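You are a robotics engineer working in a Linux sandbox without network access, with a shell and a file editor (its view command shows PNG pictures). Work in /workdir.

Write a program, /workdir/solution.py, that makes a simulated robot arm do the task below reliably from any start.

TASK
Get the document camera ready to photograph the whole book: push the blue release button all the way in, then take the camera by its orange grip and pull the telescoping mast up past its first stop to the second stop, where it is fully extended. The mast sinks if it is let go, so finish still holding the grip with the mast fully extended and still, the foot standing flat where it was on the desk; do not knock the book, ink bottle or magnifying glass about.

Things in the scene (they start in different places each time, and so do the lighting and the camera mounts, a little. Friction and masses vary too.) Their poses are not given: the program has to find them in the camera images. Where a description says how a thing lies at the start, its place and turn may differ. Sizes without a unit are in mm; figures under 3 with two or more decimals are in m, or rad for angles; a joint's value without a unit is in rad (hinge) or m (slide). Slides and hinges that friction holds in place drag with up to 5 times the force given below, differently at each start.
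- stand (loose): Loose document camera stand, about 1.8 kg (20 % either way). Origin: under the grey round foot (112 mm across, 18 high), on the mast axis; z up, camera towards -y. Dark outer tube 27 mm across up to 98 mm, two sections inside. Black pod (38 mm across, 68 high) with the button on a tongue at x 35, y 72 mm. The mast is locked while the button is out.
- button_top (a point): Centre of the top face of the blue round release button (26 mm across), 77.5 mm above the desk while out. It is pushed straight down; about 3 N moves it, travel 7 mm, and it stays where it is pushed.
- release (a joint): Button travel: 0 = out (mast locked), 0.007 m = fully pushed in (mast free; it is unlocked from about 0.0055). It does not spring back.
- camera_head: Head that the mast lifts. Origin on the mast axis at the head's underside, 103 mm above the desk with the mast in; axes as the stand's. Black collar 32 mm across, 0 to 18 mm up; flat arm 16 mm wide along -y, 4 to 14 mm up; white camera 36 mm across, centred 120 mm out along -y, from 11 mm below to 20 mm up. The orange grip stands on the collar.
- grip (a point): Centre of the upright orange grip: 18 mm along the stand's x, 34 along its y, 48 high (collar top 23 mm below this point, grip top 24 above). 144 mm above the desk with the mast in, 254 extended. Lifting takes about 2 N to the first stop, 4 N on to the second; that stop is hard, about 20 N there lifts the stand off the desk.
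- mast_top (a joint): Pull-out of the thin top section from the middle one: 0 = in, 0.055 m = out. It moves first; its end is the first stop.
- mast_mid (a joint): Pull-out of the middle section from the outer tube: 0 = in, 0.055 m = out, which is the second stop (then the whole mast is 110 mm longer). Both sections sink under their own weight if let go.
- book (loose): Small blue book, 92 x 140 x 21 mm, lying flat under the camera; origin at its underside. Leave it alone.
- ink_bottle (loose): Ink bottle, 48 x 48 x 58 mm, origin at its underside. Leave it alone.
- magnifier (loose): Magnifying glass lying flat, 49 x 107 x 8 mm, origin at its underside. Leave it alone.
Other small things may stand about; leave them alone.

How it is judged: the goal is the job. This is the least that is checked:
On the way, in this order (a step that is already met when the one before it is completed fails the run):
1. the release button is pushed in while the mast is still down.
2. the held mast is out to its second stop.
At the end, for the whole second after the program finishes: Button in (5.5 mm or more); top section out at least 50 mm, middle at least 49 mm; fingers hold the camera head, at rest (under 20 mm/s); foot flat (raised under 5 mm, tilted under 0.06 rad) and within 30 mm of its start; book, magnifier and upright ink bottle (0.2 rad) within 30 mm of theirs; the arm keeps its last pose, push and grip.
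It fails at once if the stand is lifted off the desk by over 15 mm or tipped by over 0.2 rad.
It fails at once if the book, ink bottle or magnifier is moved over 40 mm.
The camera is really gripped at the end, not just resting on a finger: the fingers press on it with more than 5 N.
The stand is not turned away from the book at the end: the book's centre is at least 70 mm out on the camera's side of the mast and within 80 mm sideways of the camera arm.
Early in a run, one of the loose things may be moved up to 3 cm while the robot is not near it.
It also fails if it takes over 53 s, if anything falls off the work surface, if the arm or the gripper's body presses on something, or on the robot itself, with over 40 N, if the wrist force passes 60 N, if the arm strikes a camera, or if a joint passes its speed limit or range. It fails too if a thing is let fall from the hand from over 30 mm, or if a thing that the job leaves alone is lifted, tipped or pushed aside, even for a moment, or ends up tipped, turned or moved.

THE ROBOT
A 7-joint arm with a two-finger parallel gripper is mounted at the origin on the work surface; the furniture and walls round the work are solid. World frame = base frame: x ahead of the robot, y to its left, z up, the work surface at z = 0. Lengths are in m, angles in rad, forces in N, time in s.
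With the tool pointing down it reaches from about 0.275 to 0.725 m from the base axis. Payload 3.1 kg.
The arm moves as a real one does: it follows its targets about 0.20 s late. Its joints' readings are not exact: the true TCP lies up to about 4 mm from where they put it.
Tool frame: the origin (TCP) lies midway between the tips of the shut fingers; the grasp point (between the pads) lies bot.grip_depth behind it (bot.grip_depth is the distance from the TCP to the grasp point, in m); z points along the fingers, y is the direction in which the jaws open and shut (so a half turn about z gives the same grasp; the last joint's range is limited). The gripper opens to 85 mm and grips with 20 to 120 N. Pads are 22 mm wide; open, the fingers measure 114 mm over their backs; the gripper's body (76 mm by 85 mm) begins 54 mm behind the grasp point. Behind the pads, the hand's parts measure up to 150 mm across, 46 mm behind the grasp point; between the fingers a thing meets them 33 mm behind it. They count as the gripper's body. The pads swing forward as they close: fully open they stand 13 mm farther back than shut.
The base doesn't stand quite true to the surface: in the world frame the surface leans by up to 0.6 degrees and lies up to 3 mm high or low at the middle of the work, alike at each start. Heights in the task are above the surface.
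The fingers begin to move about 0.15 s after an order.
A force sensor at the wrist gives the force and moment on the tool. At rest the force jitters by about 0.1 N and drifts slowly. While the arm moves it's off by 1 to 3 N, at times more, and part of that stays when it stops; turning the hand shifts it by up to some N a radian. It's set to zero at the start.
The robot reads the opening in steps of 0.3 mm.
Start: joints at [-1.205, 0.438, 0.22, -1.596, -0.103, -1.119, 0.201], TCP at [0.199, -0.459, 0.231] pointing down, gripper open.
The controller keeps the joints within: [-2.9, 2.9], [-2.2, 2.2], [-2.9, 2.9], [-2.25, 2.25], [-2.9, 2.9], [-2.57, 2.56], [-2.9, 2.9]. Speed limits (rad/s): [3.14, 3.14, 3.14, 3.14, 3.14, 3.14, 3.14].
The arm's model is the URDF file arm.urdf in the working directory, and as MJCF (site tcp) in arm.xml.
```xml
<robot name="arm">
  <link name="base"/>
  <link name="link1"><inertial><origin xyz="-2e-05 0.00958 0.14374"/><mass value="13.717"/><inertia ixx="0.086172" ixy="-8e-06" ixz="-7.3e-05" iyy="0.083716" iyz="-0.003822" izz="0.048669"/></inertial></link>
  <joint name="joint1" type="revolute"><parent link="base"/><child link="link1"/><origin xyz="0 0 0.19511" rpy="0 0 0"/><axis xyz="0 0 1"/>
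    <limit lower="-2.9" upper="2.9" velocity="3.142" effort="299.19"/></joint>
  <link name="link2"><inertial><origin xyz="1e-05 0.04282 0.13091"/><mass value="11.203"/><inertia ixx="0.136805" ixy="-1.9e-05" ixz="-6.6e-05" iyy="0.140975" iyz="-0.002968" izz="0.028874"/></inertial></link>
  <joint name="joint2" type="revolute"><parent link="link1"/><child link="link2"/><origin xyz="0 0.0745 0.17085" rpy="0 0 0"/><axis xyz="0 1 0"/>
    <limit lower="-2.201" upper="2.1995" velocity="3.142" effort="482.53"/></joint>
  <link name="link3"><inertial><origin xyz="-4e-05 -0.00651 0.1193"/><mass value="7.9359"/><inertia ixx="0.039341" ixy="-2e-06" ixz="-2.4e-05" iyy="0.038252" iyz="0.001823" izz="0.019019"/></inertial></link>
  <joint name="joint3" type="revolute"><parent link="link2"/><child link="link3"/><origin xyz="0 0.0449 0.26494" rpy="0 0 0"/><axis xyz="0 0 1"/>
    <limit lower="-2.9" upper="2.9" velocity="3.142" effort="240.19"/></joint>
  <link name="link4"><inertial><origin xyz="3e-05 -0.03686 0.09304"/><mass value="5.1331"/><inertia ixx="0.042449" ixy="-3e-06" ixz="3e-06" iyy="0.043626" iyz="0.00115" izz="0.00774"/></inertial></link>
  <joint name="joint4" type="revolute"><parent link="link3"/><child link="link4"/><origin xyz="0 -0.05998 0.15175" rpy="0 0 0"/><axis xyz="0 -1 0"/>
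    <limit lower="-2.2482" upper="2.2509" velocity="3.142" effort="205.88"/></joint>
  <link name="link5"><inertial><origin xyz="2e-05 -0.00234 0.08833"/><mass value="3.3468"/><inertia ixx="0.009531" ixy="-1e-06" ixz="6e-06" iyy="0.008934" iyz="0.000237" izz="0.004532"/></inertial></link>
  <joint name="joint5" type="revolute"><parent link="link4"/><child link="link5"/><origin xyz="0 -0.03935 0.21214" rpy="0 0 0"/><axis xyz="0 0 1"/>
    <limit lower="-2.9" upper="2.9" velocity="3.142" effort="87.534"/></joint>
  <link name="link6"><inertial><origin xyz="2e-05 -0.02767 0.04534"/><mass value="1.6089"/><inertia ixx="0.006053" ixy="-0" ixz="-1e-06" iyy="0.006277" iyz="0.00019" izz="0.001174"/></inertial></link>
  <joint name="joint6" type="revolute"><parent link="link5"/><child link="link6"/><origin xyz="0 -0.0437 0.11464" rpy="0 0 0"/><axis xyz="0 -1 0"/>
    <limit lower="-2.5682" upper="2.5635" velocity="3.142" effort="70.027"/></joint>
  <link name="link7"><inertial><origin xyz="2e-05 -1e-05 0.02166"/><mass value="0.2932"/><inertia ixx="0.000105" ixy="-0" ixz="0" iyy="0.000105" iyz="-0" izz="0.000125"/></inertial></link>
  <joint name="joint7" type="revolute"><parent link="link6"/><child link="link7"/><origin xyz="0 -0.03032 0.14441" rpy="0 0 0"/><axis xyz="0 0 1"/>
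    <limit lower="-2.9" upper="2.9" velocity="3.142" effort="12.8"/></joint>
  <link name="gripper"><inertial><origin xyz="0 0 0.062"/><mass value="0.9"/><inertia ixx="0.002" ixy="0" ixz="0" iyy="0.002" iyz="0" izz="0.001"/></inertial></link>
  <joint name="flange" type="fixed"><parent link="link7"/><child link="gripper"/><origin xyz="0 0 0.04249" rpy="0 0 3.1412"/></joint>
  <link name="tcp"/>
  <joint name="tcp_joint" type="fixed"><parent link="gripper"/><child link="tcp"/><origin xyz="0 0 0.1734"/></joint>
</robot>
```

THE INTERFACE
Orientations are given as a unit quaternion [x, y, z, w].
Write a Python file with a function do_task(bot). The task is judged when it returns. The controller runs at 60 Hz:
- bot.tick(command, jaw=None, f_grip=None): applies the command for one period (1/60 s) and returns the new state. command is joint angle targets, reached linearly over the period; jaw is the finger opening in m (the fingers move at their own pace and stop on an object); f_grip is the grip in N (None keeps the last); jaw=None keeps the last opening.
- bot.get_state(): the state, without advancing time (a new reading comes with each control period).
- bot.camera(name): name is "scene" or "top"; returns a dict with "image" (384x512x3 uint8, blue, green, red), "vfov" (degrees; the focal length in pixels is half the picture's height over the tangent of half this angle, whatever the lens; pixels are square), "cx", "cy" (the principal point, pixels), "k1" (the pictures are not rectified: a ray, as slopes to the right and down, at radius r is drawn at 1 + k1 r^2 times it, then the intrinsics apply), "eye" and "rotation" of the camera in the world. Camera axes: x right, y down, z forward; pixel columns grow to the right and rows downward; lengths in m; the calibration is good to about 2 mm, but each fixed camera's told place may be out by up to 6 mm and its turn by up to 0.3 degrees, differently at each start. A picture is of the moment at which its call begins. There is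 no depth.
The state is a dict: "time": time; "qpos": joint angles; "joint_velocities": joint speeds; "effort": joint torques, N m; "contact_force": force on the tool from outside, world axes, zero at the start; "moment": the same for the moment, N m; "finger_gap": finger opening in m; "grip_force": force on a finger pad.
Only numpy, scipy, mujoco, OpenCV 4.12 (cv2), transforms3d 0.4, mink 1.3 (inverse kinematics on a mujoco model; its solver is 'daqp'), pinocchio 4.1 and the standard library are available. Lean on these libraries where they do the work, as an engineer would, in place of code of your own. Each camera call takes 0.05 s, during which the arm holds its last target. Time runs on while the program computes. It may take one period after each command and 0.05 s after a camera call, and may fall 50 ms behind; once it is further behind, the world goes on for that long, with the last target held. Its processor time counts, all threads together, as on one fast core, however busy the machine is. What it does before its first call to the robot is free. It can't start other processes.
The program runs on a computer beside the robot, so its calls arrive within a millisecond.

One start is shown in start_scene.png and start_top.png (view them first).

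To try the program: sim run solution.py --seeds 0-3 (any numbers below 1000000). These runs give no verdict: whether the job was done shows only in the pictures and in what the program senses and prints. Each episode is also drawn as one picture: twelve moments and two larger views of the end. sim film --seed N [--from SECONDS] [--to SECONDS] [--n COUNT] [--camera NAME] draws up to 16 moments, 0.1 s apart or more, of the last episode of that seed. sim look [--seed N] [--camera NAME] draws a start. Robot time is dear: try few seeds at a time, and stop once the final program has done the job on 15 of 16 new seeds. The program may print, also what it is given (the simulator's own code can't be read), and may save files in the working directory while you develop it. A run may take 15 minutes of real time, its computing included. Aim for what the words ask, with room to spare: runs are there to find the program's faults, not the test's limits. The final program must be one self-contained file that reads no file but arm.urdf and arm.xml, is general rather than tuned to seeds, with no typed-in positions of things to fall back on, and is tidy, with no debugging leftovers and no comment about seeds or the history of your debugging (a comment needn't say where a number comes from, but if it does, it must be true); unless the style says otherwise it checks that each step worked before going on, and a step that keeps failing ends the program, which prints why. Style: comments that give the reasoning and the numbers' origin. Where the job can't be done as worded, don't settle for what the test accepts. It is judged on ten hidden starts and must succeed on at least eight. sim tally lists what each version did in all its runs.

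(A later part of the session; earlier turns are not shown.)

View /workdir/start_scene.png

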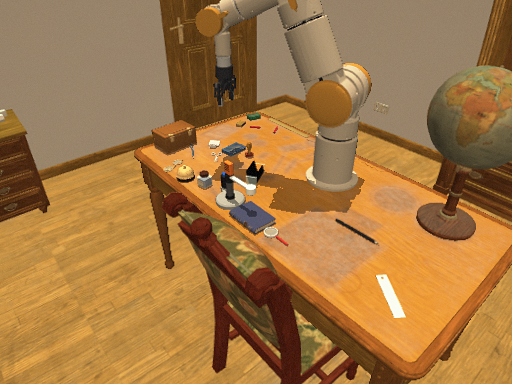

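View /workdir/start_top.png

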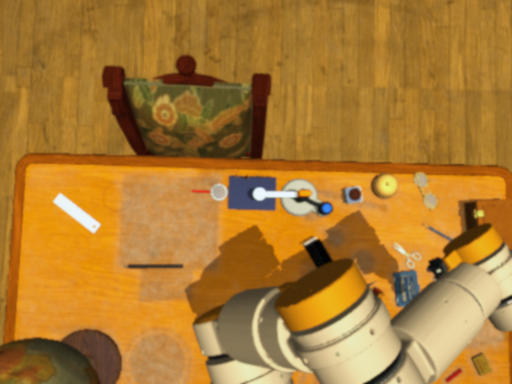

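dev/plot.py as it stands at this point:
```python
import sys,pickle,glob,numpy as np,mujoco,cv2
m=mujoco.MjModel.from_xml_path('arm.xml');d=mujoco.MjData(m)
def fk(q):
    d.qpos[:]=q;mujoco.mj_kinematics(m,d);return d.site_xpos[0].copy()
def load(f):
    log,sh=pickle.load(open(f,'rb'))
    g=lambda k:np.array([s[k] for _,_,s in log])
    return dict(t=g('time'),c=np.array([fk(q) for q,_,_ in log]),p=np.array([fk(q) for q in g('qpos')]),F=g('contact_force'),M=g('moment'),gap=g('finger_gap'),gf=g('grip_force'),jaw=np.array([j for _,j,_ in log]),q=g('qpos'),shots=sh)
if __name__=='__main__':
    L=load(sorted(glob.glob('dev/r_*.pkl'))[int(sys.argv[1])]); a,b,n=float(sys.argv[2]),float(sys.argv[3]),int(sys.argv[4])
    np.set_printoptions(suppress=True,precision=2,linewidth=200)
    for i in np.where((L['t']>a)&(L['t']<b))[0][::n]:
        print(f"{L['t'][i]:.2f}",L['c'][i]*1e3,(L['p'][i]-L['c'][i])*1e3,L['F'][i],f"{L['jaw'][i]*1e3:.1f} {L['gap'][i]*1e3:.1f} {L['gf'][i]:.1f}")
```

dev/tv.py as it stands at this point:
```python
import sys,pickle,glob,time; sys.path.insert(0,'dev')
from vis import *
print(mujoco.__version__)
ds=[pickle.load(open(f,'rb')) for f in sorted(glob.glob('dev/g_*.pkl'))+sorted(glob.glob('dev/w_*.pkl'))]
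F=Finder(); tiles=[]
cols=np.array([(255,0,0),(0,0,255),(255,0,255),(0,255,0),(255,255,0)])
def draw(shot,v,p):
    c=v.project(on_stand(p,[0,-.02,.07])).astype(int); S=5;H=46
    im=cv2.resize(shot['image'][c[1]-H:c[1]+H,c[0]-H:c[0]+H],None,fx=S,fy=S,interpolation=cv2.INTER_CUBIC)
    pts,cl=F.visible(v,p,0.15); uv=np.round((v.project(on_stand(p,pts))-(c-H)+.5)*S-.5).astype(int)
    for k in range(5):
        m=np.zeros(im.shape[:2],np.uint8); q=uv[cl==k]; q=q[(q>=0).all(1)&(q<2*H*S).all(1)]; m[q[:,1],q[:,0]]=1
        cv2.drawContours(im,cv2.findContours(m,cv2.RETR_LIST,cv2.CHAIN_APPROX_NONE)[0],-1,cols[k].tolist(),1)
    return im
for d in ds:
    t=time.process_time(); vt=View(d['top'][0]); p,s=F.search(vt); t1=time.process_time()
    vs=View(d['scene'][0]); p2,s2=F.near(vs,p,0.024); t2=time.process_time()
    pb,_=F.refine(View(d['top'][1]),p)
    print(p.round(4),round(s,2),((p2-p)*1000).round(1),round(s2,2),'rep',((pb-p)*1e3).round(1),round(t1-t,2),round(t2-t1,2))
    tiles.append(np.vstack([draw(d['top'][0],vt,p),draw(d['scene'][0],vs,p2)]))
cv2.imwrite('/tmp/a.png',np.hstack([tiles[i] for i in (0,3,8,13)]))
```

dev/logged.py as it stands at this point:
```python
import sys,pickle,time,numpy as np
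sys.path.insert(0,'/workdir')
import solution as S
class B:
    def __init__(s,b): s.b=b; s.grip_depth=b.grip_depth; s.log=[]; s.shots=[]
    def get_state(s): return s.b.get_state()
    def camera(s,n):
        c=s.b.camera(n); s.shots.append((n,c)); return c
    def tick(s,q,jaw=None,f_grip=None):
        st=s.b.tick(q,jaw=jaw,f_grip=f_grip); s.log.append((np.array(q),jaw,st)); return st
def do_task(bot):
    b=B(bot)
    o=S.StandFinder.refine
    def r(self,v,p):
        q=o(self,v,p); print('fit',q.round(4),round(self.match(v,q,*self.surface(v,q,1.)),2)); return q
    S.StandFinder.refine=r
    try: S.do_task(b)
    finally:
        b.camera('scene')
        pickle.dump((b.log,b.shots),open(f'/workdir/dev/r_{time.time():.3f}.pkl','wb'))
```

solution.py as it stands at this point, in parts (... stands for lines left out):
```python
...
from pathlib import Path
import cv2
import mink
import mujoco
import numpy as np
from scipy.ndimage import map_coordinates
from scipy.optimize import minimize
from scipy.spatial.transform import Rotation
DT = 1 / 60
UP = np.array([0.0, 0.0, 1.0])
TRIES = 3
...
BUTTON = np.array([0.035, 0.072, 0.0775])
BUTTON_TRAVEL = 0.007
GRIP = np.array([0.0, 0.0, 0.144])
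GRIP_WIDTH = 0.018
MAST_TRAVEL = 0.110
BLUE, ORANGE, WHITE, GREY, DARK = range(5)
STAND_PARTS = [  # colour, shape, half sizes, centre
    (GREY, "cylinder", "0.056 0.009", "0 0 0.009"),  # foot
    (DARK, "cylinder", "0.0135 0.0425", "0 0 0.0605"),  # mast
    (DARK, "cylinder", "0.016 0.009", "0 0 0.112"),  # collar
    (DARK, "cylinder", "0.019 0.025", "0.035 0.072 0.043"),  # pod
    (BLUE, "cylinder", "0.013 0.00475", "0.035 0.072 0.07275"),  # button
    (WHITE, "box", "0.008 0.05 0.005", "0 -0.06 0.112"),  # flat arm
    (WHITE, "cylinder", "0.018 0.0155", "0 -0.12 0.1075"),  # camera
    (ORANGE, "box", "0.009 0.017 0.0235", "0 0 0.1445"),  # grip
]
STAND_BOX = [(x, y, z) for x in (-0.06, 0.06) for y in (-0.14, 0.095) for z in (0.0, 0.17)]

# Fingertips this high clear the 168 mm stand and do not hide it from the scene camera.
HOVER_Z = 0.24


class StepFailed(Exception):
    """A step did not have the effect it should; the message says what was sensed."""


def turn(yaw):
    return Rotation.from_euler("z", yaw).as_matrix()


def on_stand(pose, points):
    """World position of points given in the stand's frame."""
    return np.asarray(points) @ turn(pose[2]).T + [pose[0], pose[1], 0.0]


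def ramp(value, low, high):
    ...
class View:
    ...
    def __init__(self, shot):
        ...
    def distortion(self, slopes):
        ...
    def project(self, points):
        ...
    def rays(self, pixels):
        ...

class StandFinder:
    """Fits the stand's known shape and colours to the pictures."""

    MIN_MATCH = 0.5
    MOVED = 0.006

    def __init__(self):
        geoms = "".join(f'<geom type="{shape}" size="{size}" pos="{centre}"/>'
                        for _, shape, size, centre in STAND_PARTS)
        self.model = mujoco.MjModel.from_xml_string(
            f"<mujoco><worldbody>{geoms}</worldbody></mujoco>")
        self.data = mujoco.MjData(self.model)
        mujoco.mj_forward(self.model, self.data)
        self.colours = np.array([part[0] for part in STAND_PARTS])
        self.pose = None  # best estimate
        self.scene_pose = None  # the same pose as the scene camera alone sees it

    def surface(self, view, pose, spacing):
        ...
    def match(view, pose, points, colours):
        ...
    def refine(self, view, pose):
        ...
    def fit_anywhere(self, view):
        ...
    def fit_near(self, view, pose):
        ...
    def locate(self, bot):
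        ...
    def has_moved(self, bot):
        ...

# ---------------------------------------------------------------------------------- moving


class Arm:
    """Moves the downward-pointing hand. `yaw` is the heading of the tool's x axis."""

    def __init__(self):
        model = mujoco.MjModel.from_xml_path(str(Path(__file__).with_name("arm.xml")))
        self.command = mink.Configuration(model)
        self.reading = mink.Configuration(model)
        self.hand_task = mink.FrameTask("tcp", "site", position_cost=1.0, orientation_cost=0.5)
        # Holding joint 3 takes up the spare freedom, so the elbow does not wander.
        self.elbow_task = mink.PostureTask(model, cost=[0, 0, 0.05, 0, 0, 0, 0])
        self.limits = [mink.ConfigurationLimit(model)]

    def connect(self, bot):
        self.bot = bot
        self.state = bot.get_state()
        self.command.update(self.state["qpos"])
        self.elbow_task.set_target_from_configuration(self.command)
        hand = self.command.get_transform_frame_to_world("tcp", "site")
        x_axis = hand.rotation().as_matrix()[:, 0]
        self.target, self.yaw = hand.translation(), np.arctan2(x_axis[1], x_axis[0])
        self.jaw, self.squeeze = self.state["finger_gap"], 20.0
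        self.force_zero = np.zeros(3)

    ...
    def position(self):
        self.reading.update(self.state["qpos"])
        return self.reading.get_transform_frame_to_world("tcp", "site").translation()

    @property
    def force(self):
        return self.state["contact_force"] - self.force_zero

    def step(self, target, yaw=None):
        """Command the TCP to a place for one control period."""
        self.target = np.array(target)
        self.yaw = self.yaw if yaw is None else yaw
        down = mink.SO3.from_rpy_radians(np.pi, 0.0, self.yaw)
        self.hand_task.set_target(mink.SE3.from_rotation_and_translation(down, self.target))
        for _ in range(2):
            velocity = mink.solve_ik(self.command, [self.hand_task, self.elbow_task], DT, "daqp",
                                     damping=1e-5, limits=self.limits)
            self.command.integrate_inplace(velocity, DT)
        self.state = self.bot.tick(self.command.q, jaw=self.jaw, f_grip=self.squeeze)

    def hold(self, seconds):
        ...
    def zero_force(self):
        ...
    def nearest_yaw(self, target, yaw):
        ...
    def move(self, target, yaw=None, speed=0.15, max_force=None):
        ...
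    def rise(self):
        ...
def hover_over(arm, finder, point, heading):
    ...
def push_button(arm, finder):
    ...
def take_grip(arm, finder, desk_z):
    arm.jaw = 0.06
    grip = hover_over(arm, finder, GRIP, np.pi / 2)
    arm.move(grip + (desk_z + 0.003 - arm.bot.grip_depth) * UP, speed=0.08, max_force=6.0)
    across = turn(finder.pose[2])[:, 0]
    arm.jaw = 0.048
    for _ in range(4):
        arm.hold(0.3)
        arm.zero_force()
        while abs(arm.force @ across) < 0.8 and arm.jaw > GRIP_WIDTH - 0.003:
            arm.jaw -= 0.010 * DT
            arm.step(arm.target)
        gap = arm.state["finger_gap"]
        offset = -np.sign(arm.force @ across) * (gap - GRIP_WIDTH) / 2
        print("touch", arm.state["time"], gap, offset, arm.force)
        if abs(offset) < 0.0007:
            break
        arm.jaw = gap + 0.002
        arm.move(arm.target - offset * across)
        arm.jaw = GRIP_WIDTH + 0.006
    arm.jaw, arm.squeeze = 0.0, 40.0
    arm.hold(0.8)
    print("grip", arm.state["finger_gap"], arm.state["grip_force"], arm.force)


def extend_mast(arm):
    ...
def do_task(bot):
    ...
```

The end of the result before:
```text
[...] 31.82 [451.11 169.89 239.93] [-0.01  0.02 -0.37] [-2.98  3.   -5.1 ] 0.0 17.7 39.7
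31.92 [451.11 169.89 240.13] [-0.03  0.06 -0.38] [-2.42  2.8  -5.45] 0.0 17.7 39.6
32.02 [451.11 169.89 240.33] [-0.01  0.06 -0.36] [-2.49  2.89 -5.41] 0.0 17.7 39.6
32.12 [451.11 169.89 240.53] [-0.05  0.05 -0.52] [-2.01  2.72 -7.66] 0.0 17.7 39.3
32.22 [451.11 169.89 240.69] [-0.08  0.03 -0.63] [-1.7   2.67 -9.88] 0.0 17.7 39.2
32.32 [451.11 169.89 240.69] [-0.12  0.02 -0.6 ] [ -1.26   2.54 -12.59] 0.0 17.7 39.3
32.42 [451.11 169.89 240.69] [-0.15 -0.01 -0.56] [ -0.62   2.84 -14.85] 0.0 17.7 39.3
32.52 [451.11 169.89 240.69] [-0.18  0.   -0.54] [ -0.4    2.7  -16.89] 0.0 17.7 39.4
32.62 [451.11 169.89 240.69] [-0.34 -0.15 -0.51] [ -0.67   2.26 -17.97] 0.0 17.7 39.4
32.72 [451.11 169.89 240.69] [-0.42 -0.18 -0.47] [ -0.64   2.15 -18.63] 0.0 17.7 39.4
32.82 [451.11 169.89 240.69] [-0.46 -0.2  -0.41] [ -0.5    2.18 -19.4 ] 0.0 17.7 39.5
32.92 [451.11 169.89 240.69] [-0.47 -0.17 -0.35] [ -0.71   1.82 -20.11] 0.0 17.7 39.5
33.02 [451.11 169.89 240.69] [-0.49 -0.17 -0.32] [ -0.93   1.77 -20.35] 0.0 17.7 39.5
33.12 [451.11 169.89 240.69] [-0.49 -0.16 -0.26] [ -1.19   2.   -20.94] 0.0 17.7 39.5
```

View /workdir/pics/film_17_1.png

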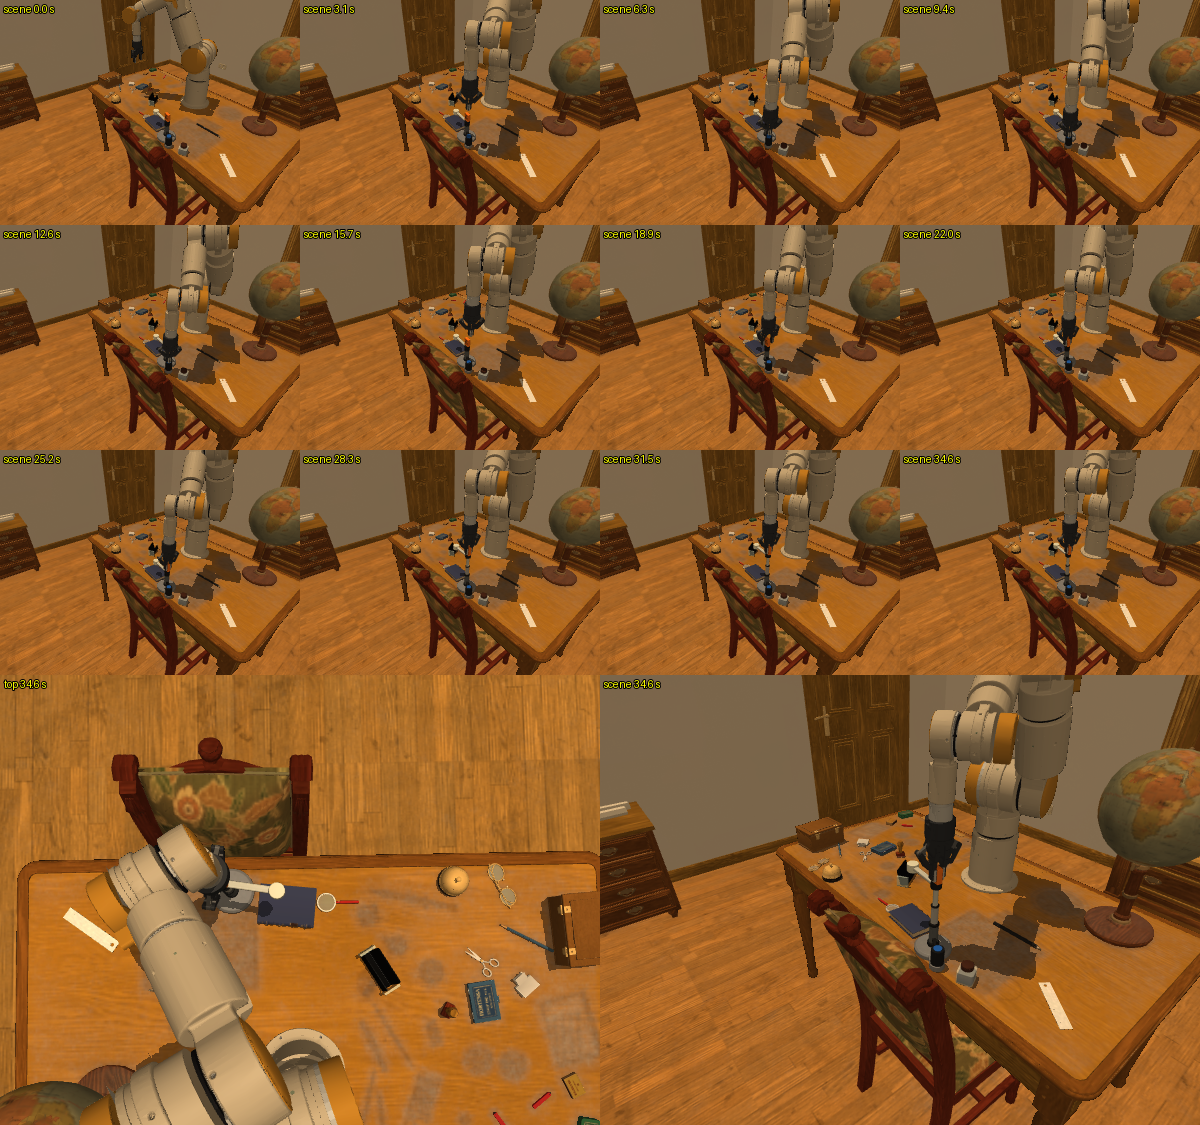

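```bash
cd /workdir; python - <<'E'
s=open('solution.py').read()
a=s.index("    def move(")
s=s[:a]+'''    def stop(self):
        """Drop the height still owed by the lagging arm, which it would go on pushing for."""
        self.step(np.append(self.target[:2], self.position[2]))

    def move(self, target, yaw=None, speed=0.15, max_force=np.inf):
        """Go smoothly to a place, on an arc about the base; stop at `max_force` up or down."""
        yaw = self.yaw if yaw is None else yaw
        start, end = (np.array([np.hypot(p[0], p[1]), np.arctan2(p[1], p[0]), p[2], heading])
                      for p, heading in ((self.target, self.yaw), (target, yaw)))
        # A mean turn of at most 1 rad/s peaks at 1.9 rad/s, well under the joints' 3.14.
        duration = max(np.linalg.norm(target - self.target) / speed, abs(yaw - self.yaw),
                       abs(end[1] - start[1]), 0.4)
        for t in np.arange(DT, duration + SETTLE, DT):
            s = min(t / duration, 1.0)
            radius, bearing, z, heading = start + (end - start) * s**3 * (10 - 15 * s + 6 * s**2)
            self.step([radius * np.cos(bearing), radius * np.sin(bearing), z], heading)
            if abs(self.force[2]) > max_force:
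                self.stop()
                raise StepFailed(f"met over {max_force:.0f} N at {self.position.round(3)}")
        if np.linalg.norm(self.position - target) > 0.008:
            raise StepFailed(f"the hand did not reach {target.round(3)}")

    def move_to_height(self, z, **options):
        self.move(np.append(self.target[:2], z), **options)

    def creep(self, speed, limit, until):
        """Move up (speed > 0) or down until a condition holds; False if `limit` comes first."""
        while not until():
            if (limit - self.target[2]) * speed <= 0:
                return False
            self.step(self.target + speed * DT * UP)
        return True


# --------------------------------------------------------------------------------- the job


class Job:
    """The steps of the task. Each checks its own result and may be tried again."""

    def __init__(self, bot):
        self.bot = bot
        self.finder = StandFinder()
        self.arm = Arm(bot)
        self.button_top = -np.inf  # height at which the fingertips felt the button while out

    def find_stand(self):
        self.finder.locate(self.bot)

    def hover_over(self, point, heading):
        """Hover above a point of the stand, following it if it has been moved; return the point."""
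        arm, finder = self.arm, self.finder
        for _ in range(TRIES):
            place = on_stand(finder.pose, point)
            yaw = arm.nearest_yaw(place, finder.pose[2] + heading)
            arm.move(np.append(place[:2], HOVER_Z), yaw, speed=0.25)
            if not finder.has_moved(self.bot):
                arm.zero_force()
                return place
        raise StepFailed("the stand keeps moving")

    def push_button(self):
        """Push with shut fingertips until the button is at the bottom of its travel."""
        arm = self.arm
        arm.jaw = 0.0
        try:
            # With the hand's narrow side towards the mast, its body clears the grip by 23 mm.
            button = self.hover_over(BUTTON, np.arctan2(BUTTON[1], BUTTON[0]))
            arm.move_to_height(button[2] + HEIGHT_DOUBT, speed=0.1, max_force=8.0)
            arm.zero_force()
            if not arm.creep(-0.006, button[2] - HEIGHT_DOUBT,
                             lambda: arm.pads_touch or arm.force[2] > 2.0):
                raise StepFailed("the fingertips did not meet the button")
            self.button_top = max(self.button_top, arm.position[2])

            # 20 N is over the 15 N of the stiffest button and half the limit on pressing.
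            bottomed = arm.creep(-0.004, self.button_top - 2 * BUTTON_TRAVEL,
                                 lambda: arm.force[2] > 20.0)
            travel = self.button_top - arm.position[2]
            if not bottomed or travel < BUTTON_TRAVEL - 0.0005:
                raise StepFailed(f"pushed {travel * 1000:.1f} mm, ending at {arm.force[2]:.0f} N")
            print(f"button pushed {travel * 1000:.1f} mm to its stop")
        finally:
            arm.move_to_height(HOVER_Z)

    def feel_for_grip(self, across):
        """Shut the fingers slowly until one touches; return the grip's offset along `across`.

        The arm stays still meanwhile, which is when the force sensor is at its best.
        """
        arm = self.arm
        arm.zero_force()
        while arm.jaw > GRIP_WIDTH - 0.005:
            arm.jaw -= 0.012 * DT
            arm.step(arm.target)
            gap, push = arm.state["finger_gap"], arm.force @ across
            if arm.pads_touch and gap < GRIP_WIDTH + 0.0005:
                return 0.0
            # About 6 N at this height would tip the stand, so 1 N is harmless.
            if abs(push) > (1.0 if arm.pads_touch else 3.0):
                arm.jaw = gap + 0.003
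                return np.sign(push) * (gap - GRIP_WIDTH) / 2
        raise StepFailed("nothing between the fingers")

    def take_grip(self):
        """Centre the fingers on the grip's 18 mm sides by touch, then clamp it."""
        arm = self.arm
        arm.jaw = 0.052  # 17 mm to spare on each side, more than the cameras and arm are out
        grip = self.hover_over(GRIP, np.pi / 2)
        # Heights count from the felt button, which cancels the errors of desk and arm. Holding
        # 3 mm high keeps the fingertips 7 mm above the collar.
        z = self.button_top + grip[2] - BUTTON[2] + 0.003 - self.bot.grip_depth
        arm.move_to_height(z, speed=0.08, max_force=6.0)

        across = turn(self.finder.pose[2])[:, 0]
        for _ in range(TRIES + 1):
            offset = self.feel_for_grip(across)
            if abs(offset) < 0.001:
                break
            arm.move(arm.target + offset * across)
            arm.jaw = min(arm.jaw, GRIP_WIDTH + 0.006)
            arm.hold(0.3)
        else:
            raise StepFailed("could not centre the fingers on the grip")
        arm.jaw = 0.0
        arm.hold(0.6)
        self.check_grip()

    def check_grip(self):
        gap, force = self.arm.state["finger_gap"], self.arm.state["grip_force"]
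        if abs(gap - GRIP_WIDTH) > 0.002 or force < SQUEEZE / 2:
            raise StepFailed(f"not holding the grip (gap {gap * 1000:.1f} mm, {force:.0f} N)")

    def extend_mast(self):
        """Pull the held mast to its second stop and leave it resting lightly against it."""
        arm = self.arm
        bottom = arm.position[2]
        # The lightest stand weighs 14 N, so a 12 N guard trips before a locked mast lifts it.
        arm.move_to_height(bottom + MAST_TRAVEL - 0.003, speed=0.03, max_force=12.0)

        # The stop is hard and the arm lags, so the last 3 mm go very slowly. Zeroing here takes
        # out the mast's weight and drag: what is left is the pull on the stop.
        arm.zero_force()
        stopped = arm.creep(0.0012, bottom + MAST_TRAVEL + 0.003, lambda: arm.force[2] < -2.0)
        arm.stop()
        if not stopped:
            raise StepFailed("felt no second stop")
        for _ in range(TRIES):
            arm.hold(0.8)
            pull = -arm.hold(0.2)[2]
            if pull < MAX_STOP_PULL:
                break
            arm.step(arm.target - 0.0005 * UP)
        else:
            raise StepFailed(f"still pulling on the stop with {pull:.0f} N")
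        travel = arm.position[2] - bottom
        if abs(travel - MAST_TRAVEL) > 0.002:
            raise StepFailed(f"the mast stopped after {travel * 1000:.1f} mm")
        self.check_grip()
        print(f"mast held {travel * 1000:.1f} mm out, pulling on its stop with {pull:.1f} N")

    def raise_mast(self):
        """Take the grip and extend the mast; on failure set it down before letting go."""
        arm = self.arm
        grasp_z = np.inf
        try:
            self.take_grip()
            grasp_z = arm.target[2]
            self.extend_mast()
        except StepFailed:
            arm.creep(-0.04, grasp_z + 0.001, lambda: arm.force[2] > 15.0)
            arm.stop() if arm.force[2] > 15.0 else arm.hold(SETTLE)
            arm.jaw = 0.052
            arm.hold(0.5)
            arm.move_to_height(HOVER_Z)
            raise


def do_task(bot):
    job = Job(bot)
    for step in (job.find_stand, job.push_button, job.raise_mast):
        for attempt in range(1, TRIES + 1):
            try:
                step()
                break
            except StepFailed as why:
                print(f"{step.__name__}, try {attempt}: {why}")
        else:
            print(f"giving up: {step.__name__} failed {TRIES} times")
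            return
'''
s=s.replace("""            arm.creep(-0.04, grasp_z + 0.001, lambda: arm.force[2] > 15.0)
            arm.stop() if arm.force[2] > 15.0 else arm.hold(SETTLE)
""","""            if arm.creep(-0.04, grasp_z, lambda: arm.force[2] > 15.0):
                arm.stop()
            arm.hold(SETTLE)
""")
s=s.replace("""    def __init__(self):
        model = mujoco.MjModel.from_xml_path""","""    def __init__(self, bot):
        model = mujoco.MjModel.from_xml_path""")
s=s.replace("""
    def connect(self, bot):
""","""
""")
s=s.replace("""self.jaw, self.squeeze = self.state["finger_gap"], 20.0""","""self.jaw = self.state["finger_gap"]""").replace("f_grip=self.squeeze","f_grip=SQUEEZE")
s=s.replace('''    def step(self, target''','''    @property
    def pads_touch(self):
        """The pads' own force reading is zero in free air and, unlike the wrist's, stays so."""
        return self.state["grip_force"] > 0.3

    def step(self, target''')
s=s.replace("""HOVER_Z = 0.24
""","""HOVER_Z = 0.24
# Desk height (3 mm), desk lean (2 mm over the work area) and arm (4 mm) errors, plus 3 mm.
HEIGHT_DOUBT = 0.012
# A little over twice the arm's 0.2 s lag.
SETTLE = 0.45
# Many times what friction needs to carry the mast's 4 N.
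SQUEEZE = 40.0
# Added to the mast's own 4 N or so, this is still short of the lightest stand's 14 N.
MAX_STOP_PULL = 7.0
""")
s=s.replace('''        self.target = np.array(target)''','''        self.target = np.array(target)''')
s=s.replace("""        self.jaw = self.state["finger_gap"]""","""        self.jaw = self.state["finger_gap"]""")
open('solution.py','w').write(s)
E
python dev/plot.py -1 6 8.3 30 >/dev/null; python - <<'E'
import sys; sys.path.insert(0,'dev')
from plot import *
L=load(sorted(glob.glob('dev/r_*.pkl'))[-1]); print(np.abs(L['gf'][L['t']<8]).max(), L['gf'][(L['t']>16)&(L['t']<22)].max())
i=np.where((L['t']>22.05)&(L['t']<22.35))[0]; print(np.c_[L['t'][i],L['gap'][i]*1e3,L['gf'][i],L['F'][i]].round(2))
E
time sim look --seed 100 --camera top; ls pics
```

```text
0.0 0.0
[[ 2.207e+01  2.074e+01  0.000e+00 -3.200e-01  1.600e+00  3.000e-02]
 [ 2.208e+01  2.074e+01  0.000e+00 -5.300e-01  1.630e+00 -1.000e-01]
 [ 2.210e+01  2.040e+01  0.000e+00 -4.400e-01  1.510e+00 -2.000e-02]
 [ 2.212e+01  2.040e+01  5.000e-02 -5.100e-01  1.600e+00 -1.100e-01]
 [ 2.213e+01  2.006e+01  2.700e-01 -9.300e-01  1.840e+00  1.500e-01]
 [ 2.215e+01  2.006e+01  4.500e-01 -1.500e+00  1.850e+00  7.900e-01]
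 [ 2.217e+01  1.972e+01  6.200e-01 -1.650e+00  1.970e+00  9.800e-01]
 [ 2.218e+01  1.972e+01  8.300e-01 -2.280e+00  2.200e+00  1.550e+00]
 [ 2.220e+01  1.938e+01  1.070e+00 -2.770e+00  1.830e+00  2.110e+00]
 [ 2.222e+01  1.938e+01  1.310e+00 -3.250e+00  2.190e+00  2.420e+00]
 [ 2.223e+01  1.904e+01  1.550e+00 -3.400e+00  2.200e+00  2.500e+00]
 [ 2.225e+01  1.904e+01  1.770e+00 -3.840e+00  2.470e+00  2.800e+00]
 [ 2.227e+01  1.870e+01  1.980e+00 -4.180e+00  2.370e+00  3.160e+00]
 [ 2.228e+01  1.870e+01  2.210e+00 -4.830e+00  2.460e+00  3.770e+00]
 [ 2.230e+01  1.836e+01  2.420e+00 -5.240e+00  2.790e+00  4.450e+00]
 [ 2.232e+01  1.972e+01  0.000e+00 -8.200e-01  1.320e+00 -1.300e-01]
 [ 2.233e+01  2.142e+01  0.000e+00 -3.000e-02  2.020e+00  3.800e-01]]
picture: /workdir/pics/look_1.png
film_16_10.png
film_16_11.png
film_16_12.png
film_16_13.png
film_16_14.png
film_16_15.png
film_16_8.png
film_16_9.png
film_17_1.png
look_1.png

real	0m9.325s
user	0m0.105s
sys	0m0.029s
```

```bash
cd /workdir; python - <<'E'
s=open('solution.py').read()
s=s.replace("arm.jaw -= 0.012 * DT","arm.jaw -= 0.010 * DT")
s=s.replace("""            # About 6 N at this height would tip the stand, so 1 N is harmless.
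""","""            # The fingers answer 0.15 s late, so each goes under 1 mm past the touch.
""")
open('solution.py','w').write(s)
E
for i in $(seq 101 139); do sim look --seed $i --camera top; done | tail -2; python - <<'E'
import cv2,numpy as np
t=[]
for i in range(1,41):
    im=cv2.imread(f'pics/look_{i}.png'); 
    if i==1: print(im.shape)
    im=cv2.resize(im,(512,384),interpolation=cv2.INTER_AREA)[140:330,60:440].copy(); cv2.putText(im,str(99+i),(5,20),0,.7,(255,255,255),2); t.append(im)
cv2.imwrite('/tmp/a.png',np.vstack([np.hstack(t[i:i+5]) for i in range(0,40,5)]))
E
```

View /tmp/a.png

```text
picture: /workdir/pics/look_39.png
picture: /workdir/pics/look_40.png
(384, 512, 3)
```

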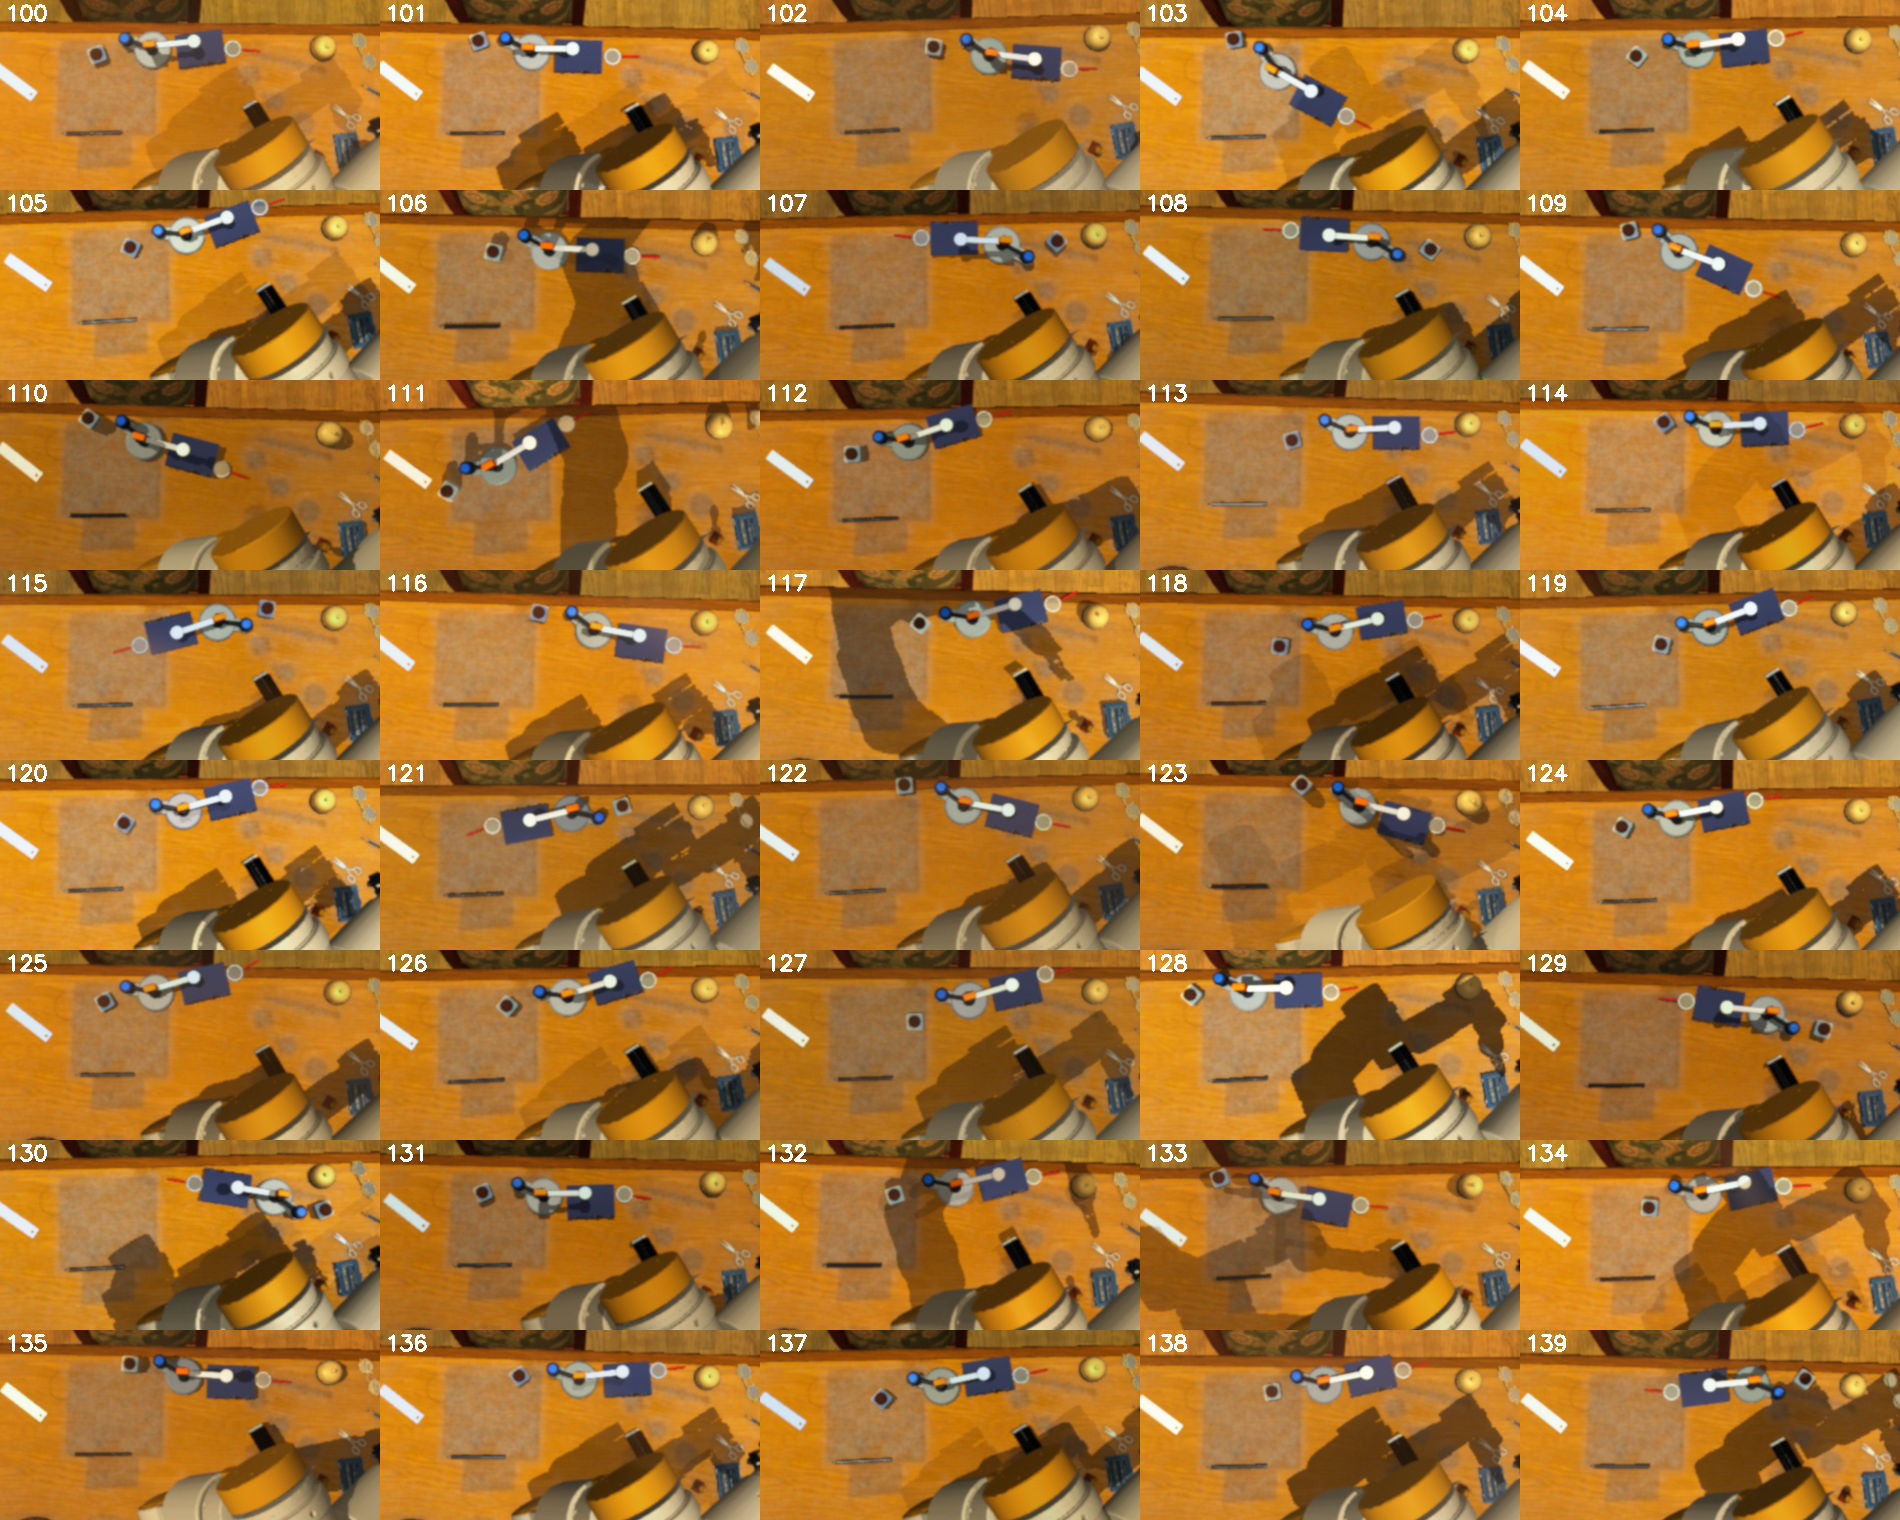

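```bash
cd /workdir; cat >> dev/logged.py <<'E'
        F=np.array([s['contact_force'] for _,_,s in b.log]); print('final F',F[-1].round(1),'t',round(b.log[-1][2]['time'],1))
E
sed -i 's/^    try: S.do_task(b)/    f=S.Job.feel_for_grip\n    def g(self,a):\n        o=f(self,a); print("offset",round(o*1e3,1)); return o\n    S.Job.feel_for_grip=g\n    try: S.do_task(b)/' dev/logged.py
for s in 117 129 132 111; do sim run dev/logged.py --seeds $s; done
```

```text
seed 117: ran (28.88 s, 0.1 s of it while the program computed)
  peaks (forces smoothed over 0.04 s; joint_speed as a share of its limit): {'wrist_N': 25.76, 'joint_speed': 0.59}
  printed:
    fit [ 0.4443 -0.0241  0.2976] 0.73
    fit [ 0.4404 -0.0307  0.2965] 0.64
    fit [ 0.4393 -0.0318  0.2881] 0.69
    button pushed 7.2 mm to its stop
    fit [ 0.4401 -0.0312  0.2794] 0.69
    offset 4.9
    offset 0.0
    mast held 110.1 mm out, pulling on its stop with 2.7 N
    final F [-2.2  2.3 -9.4] t 27.5
seed 117 drawn, picture: /workdir/pics/film_18_117.png
1 run
seed 129: ran (29.06 s, 0.11 s of it while the program computed)
  peaks (forces smoothed over 0.04 s; joint_speed as a share of its limit): {'wrist_N': 23.99, 'joint_speed': 0.41}
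  printed:
    fit [ 0.4239 -0.1485  3.0654] 0.76
    fit [ 0.4205 -0.1588  3.0539] 0.79
    fit [ 0.4209 -0.1586  3.0651] 0.79
    button pushed 6.9 mm to its stop
    fit [ 0.4209 -0.1581  3.0539] 0.79
    offset -1.9
    offset 0.0
    mast held 110.0 mm out, pulling on its stop with 3.1 N
    final F [-0.8  3.  -7.7] t 27.7
seed 129 drawn, picture: /workdir/pics/film_19_129.png
1 run
seed 132: ran (27.75 s, 0.1 s of it while the program computed)
  peaks (forces smoothed over 0.04 s; joint_speed as a share of its limit): {'wrist_N': 25.9, 'joint_speed': 0.59}
  printed:
    fit [ 0.453  -0.0124  0.2673] 0.66
    fit [ 0.4472 -0.0075  0.2491] 0.7
    fit [ 0.4469 -0.0083  0.2493] 0.76
    button pushed 6.9 mm to its stop
    fit [ 0.4472 -0.0076  0.2508] 0.75
    offset 0.0
    mast held 110.1 mm out, pulling on its stop with 3.7 N
    final F [ -0.3   0.8 -10.2] t 26.4
seed 132 drawn, picture: /workdir/pics/film_20_132.png
1 run
seed 111: ran (30.31 s, 0.21 s of it while the program computed)
  peaks (forces smoothed over 0.04 s; joint_speed as a share of its limit): {'wrist_N': 25.31, 'joint_speed': 0.56}
  printed:
    fit [0.364  0.2482 0.5039] 0.83
    fit [0.3593 0.2534 0.4978] 0.71
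    fit [0.3591 0.2534 0.4895] 0.7
    button pushed 7.6 mm to its stop
    fit [0.3593 0.2539 0.486 ] 0.7
    offset 2.6
    offset 0.0
    mast held 110.0 mm out, pulling on its stop with 3.2 N
    final F [-2.1  1.2 -7.2] t 29.0
seed 111 drawn, picture: /workdir/pics/film_21_111.png
1 run
```

```bash
cd /workdir; cat > dev/summ.py <<'E'
import sys; sys.path.insert(0,'dev')
from plot import *
np.set_printoptions(suppress=True,precision=1,linewidth=200)
tiles=[]
for f in sorted(glob.glob('dev/r_*.pkl'))[-int(sys.argv[1]):]:
    L=load(f); t,p,F,gf=L['t'],L['p'],L['F'],L['gf']
    i=np.where(gf>.3)[0][0]; F0=F[i-20:i-8].mean(0); k=np.where((p[:,2]<p[i,2]-.002)&(p[:,2]>p[i,2]-.005)&(t<t[i]+2))[0]
    g=np.where(gf>35)[0][0]; h=p[:,2]-p[g,2]; F1=F[np.where((gf==0)&(t<t[g]))[0][-1]]
    seg=lambda a,b:(F[(t>t[g])&(h>a)&(h<b)]-F1).mean(0)
    print('button N',round((F[k]-F0)[:,2].mean(),1),'touch z',round(p[i,2]*1e3,1),'clamp',F[g+25]-F1,'s1',seg(.01,.05),'s2',seg(.06,.1),'peak pull',round((F1-F[g:])[:,2].max(),1),'end',F[-1]-F1,'end err',(p[-1]-L['c'][-1])[2].round(5))
if len(sys.argv)>2:
    for i in range(len(t)-110,len(t),5): print(round(t[i],2),round((L['c'][i,2]-p[g,2])*1e3,2),round(h[i]*1e3,2),F[i]-F1)
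E
python dev/summ.py 4 x; sim film --seed 129 --from 5 --to 29 --n 6
```

View /workdir/pics/film_19_129.png

```text
button N 2.5 touch z 78.8 clamp [-0.4  0.7  1.4] s1 [ 1.8 -1.5 -2. ] s2 [-0.4  0.9 -7.4] peak pull 9.8 end [-0.3  0.7 -9.4] end err -1e-05
button N 2.2 touch z 78.6 clamp [-0.3  0.1  0.6] s1 [ 3.1 -3.  -2. ] s2 [ 1.1 -0.9 -4.9] peak pull 8.2 end [-0.6  2.  -7.9] end err 3e-05
button N 2.3 touch z 78.5 clamp [-2.2 -0.2  3. ] s1 [-1.  -2.6 -2.3] s2 [-1.4  0.  -6.4] peak pull 10.5 end [  0.3   0.8 -10.4] end err 2e-05
button N 2.4 touch z 78.4 clamp [ 0.3 -0.4  0.9] s1 [ 1.7  3.5 -2.3] s2 [ 0.1  2.9 -4.4] peak pull 7.9 end [-1.   1.3 -7.5] end err 1e-05
27.14 109.42 109.22 [-1.7  1.3 -4.4]
27.22 109.52 109.3 [-1.7  1.3 -4.2]
27.31 109.62 109.41 [-1.5  1.2 -4.1]
27.39 109.72 109.5 [-1.5  1.3 -4.2]
27.48 109.82 109.61 [-1.4  1.2 -4.1]
27.56 109.92 109.7 [-1.7  1.4 -3.9]
27.64 110.02 109.79 [-1.4  0.7 -4.2]
27.72 110.12 109.87 [-1.5  1.  -4.3]
27.81 110.22 109.99 [-1.4  0.3 -5.1]
27.89 110.32 110.0 [-1.5  0.9 -5.8]
27.98 110.03 110.02 [-1.1  1.2 -7.3]
28.06 110.03 110.04 [-1.4  1.4 -7.8]
28.14 110.03 110.03 [-1.1  1.3 -7.7]
28.22 110.03 110.03 [-1.3  1.5 -7.5]
28.31 110.03 110.03 [-1.1  1.3 -7.6]
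28.39 110.03 110.03 [-1.2  1.3 -7.6]
28.48 110.03 110.04 [-1.2  1.2 -7.7]
28.56 110.03 110.03 [-1.   1.1 -7.6]
28.64 110.03 110.02 [-1.1  0.9 -7.7]
28.72 110.03 110.03 [-1.2  1.4 -7.6]
28.81 110.03 110.04 [-1.1  1.3 -7.6]
28.89 110.03 110.03 [-1.1  1.3 -7.5]
picture: /workdir/pics/part_0_129.png
```

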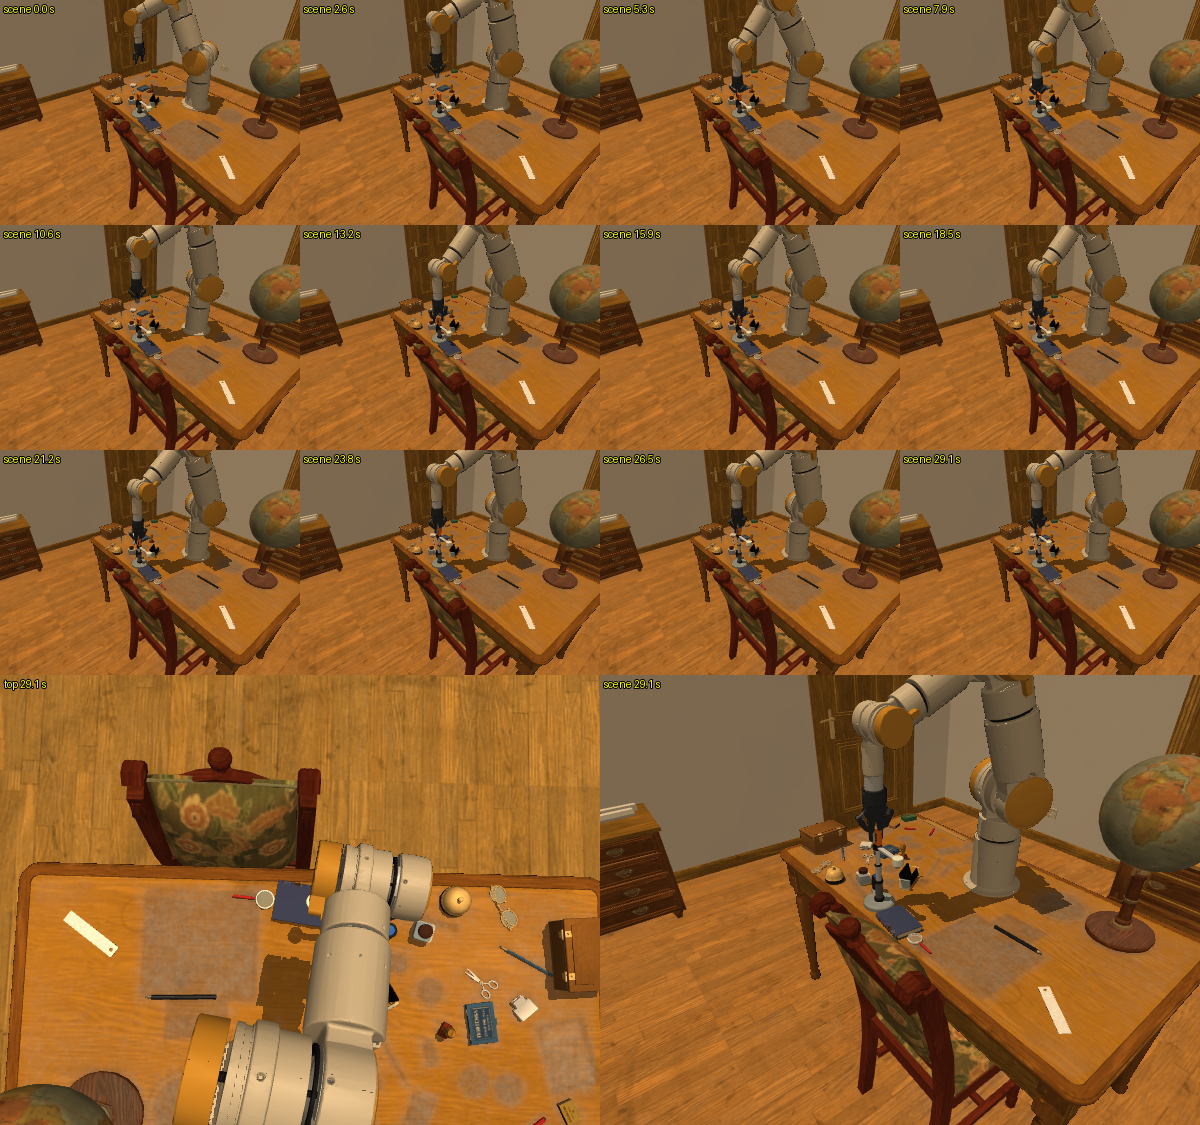

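```bash
cd /workdir; python - <<'E'
import sys; sys.path.insert(0,'dev'); sys.path.insert(0,'.')
from plot import *
import solution as S
np.set_printoptions(suppress=True,precision=1,linewidth=200)
fs=sorted(glob.glob('dev/r_*.pkl'))
for f in fs[-4:]:
    L=load(f); t,p,F,gf=L['t'],L['p'],L['F'],L['gf']
    g=np.where(gf>35)[0][0]; h=(p[:,2]-p[g,2])*1e3; F1=F[np.where((gf==0)&(t<t[g]))[0][-1]]
    print(np.array([(F1-F[(t>t[g])&(h>a)&(h<a+5)])[:,2].mean() for a in range(1,106,5)]))
# re-look: start from a wrong prior, as if the stand had been moved / turned; and wrong-place scores
rng=np.random.default_rng(0); Fd=S.StandFinder(); Fd.MIN_MATCH=0
sc=lambda v,p:Fd.match(v,p,*Fd.surface(v,p,1.))
for f in fs:
    sh=load(f)['shots']; top=S.View(sh[0][1]); p=Fd.fit_anywhere(top); v=S.View(sh[2][1]); p=Fd.fit_near(v,p)
    errs=[]
    for k in range(10):
        a=rng.uniform(0,6.28); q=Fd.fit_near(v,p+[.03*np.cos(a),.03*np.sin(a),rng.uniform(-.3,.3)]); errs.append(np.linalg.norm((q-p)*[1,1,.1])*1e3)
    print(np.array(errs),'true',round(sc(v,p),2),'wrong',[round(sc(v,Fd.fit_near(v,p+d)),2) for d in ([-.12,0,0],[0,.14,0],[0,-.14,0])],'top wrong',round(sc(top,Fd.refine(top,p+[-.12,0,0])),2))
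E
```

```text
[1.8 2.3 2.  1.9 2.  2.1 2.2 1.8 2.1 1.7 3.3 7.2 7.2 7.1 7.5 7.4 7.7 7.8 7.1 7.3 7. ]
[2.3 1.9 2.  1.8 2.  1.9 1.9 2.2 2.2 2.  2.8 5.2 5.  4.9 4.9 4.6 5.  5.  5.  4.6 4.7]
[1.9 2.  2.3 2.5 2.1 2.3 2.6 2.4 2.2 2.5 2.8 6.6 6.4 6.4 6.7 6.4 6.8 6.2 6.2 6.2 5.9]
[2.2 2.2 2.4 2.3 2.4 2.9 2.2 2.2 2.2 2.  2.8 4.7 4.2 4.6 4.6 4.5 4.3 4.5 4.6 4.3 4.1]
[0.2 0.1 0.7 0.3 0.2 1.1 1.2 1.  0.6 0.6] true 0.79 wrong [np.float64(0.79), np.float64(0.25), np.float64(0.36)] top wrong 0.17
[0.8 0.6 0.8 1.1 1.3 1.6 0.5 0.6 0.2 0.2] true 0.68 wrong [np.float64(0.1), np.float64(0.26), np.float64(0.31)] top wrong 0.12
[0.5 0.1 0.4 0.4 0.5 0.3 0.6 0.5 0.3 0.7] true 0.79 wrong [np.float64(0.29), np.float64(0.29), np.float64(0.8)] top wrong 0.35
[0.9 0.9 0.3 0.8 1.  0.8 0.9 1.  0.8 0.8] true 0.76 wrong [np.float64(0.14), np.float64(0.31), np.float64(0.3)] top wrong 0.29
[0.6 1.5 0.4 0.5 1.5 1.4 0.3 0.5 0.1 0.8] true 0.7 wrong [np.float64(0.2), np.float64(0.19), np.float64(0.47)] top wrong 0.08
```

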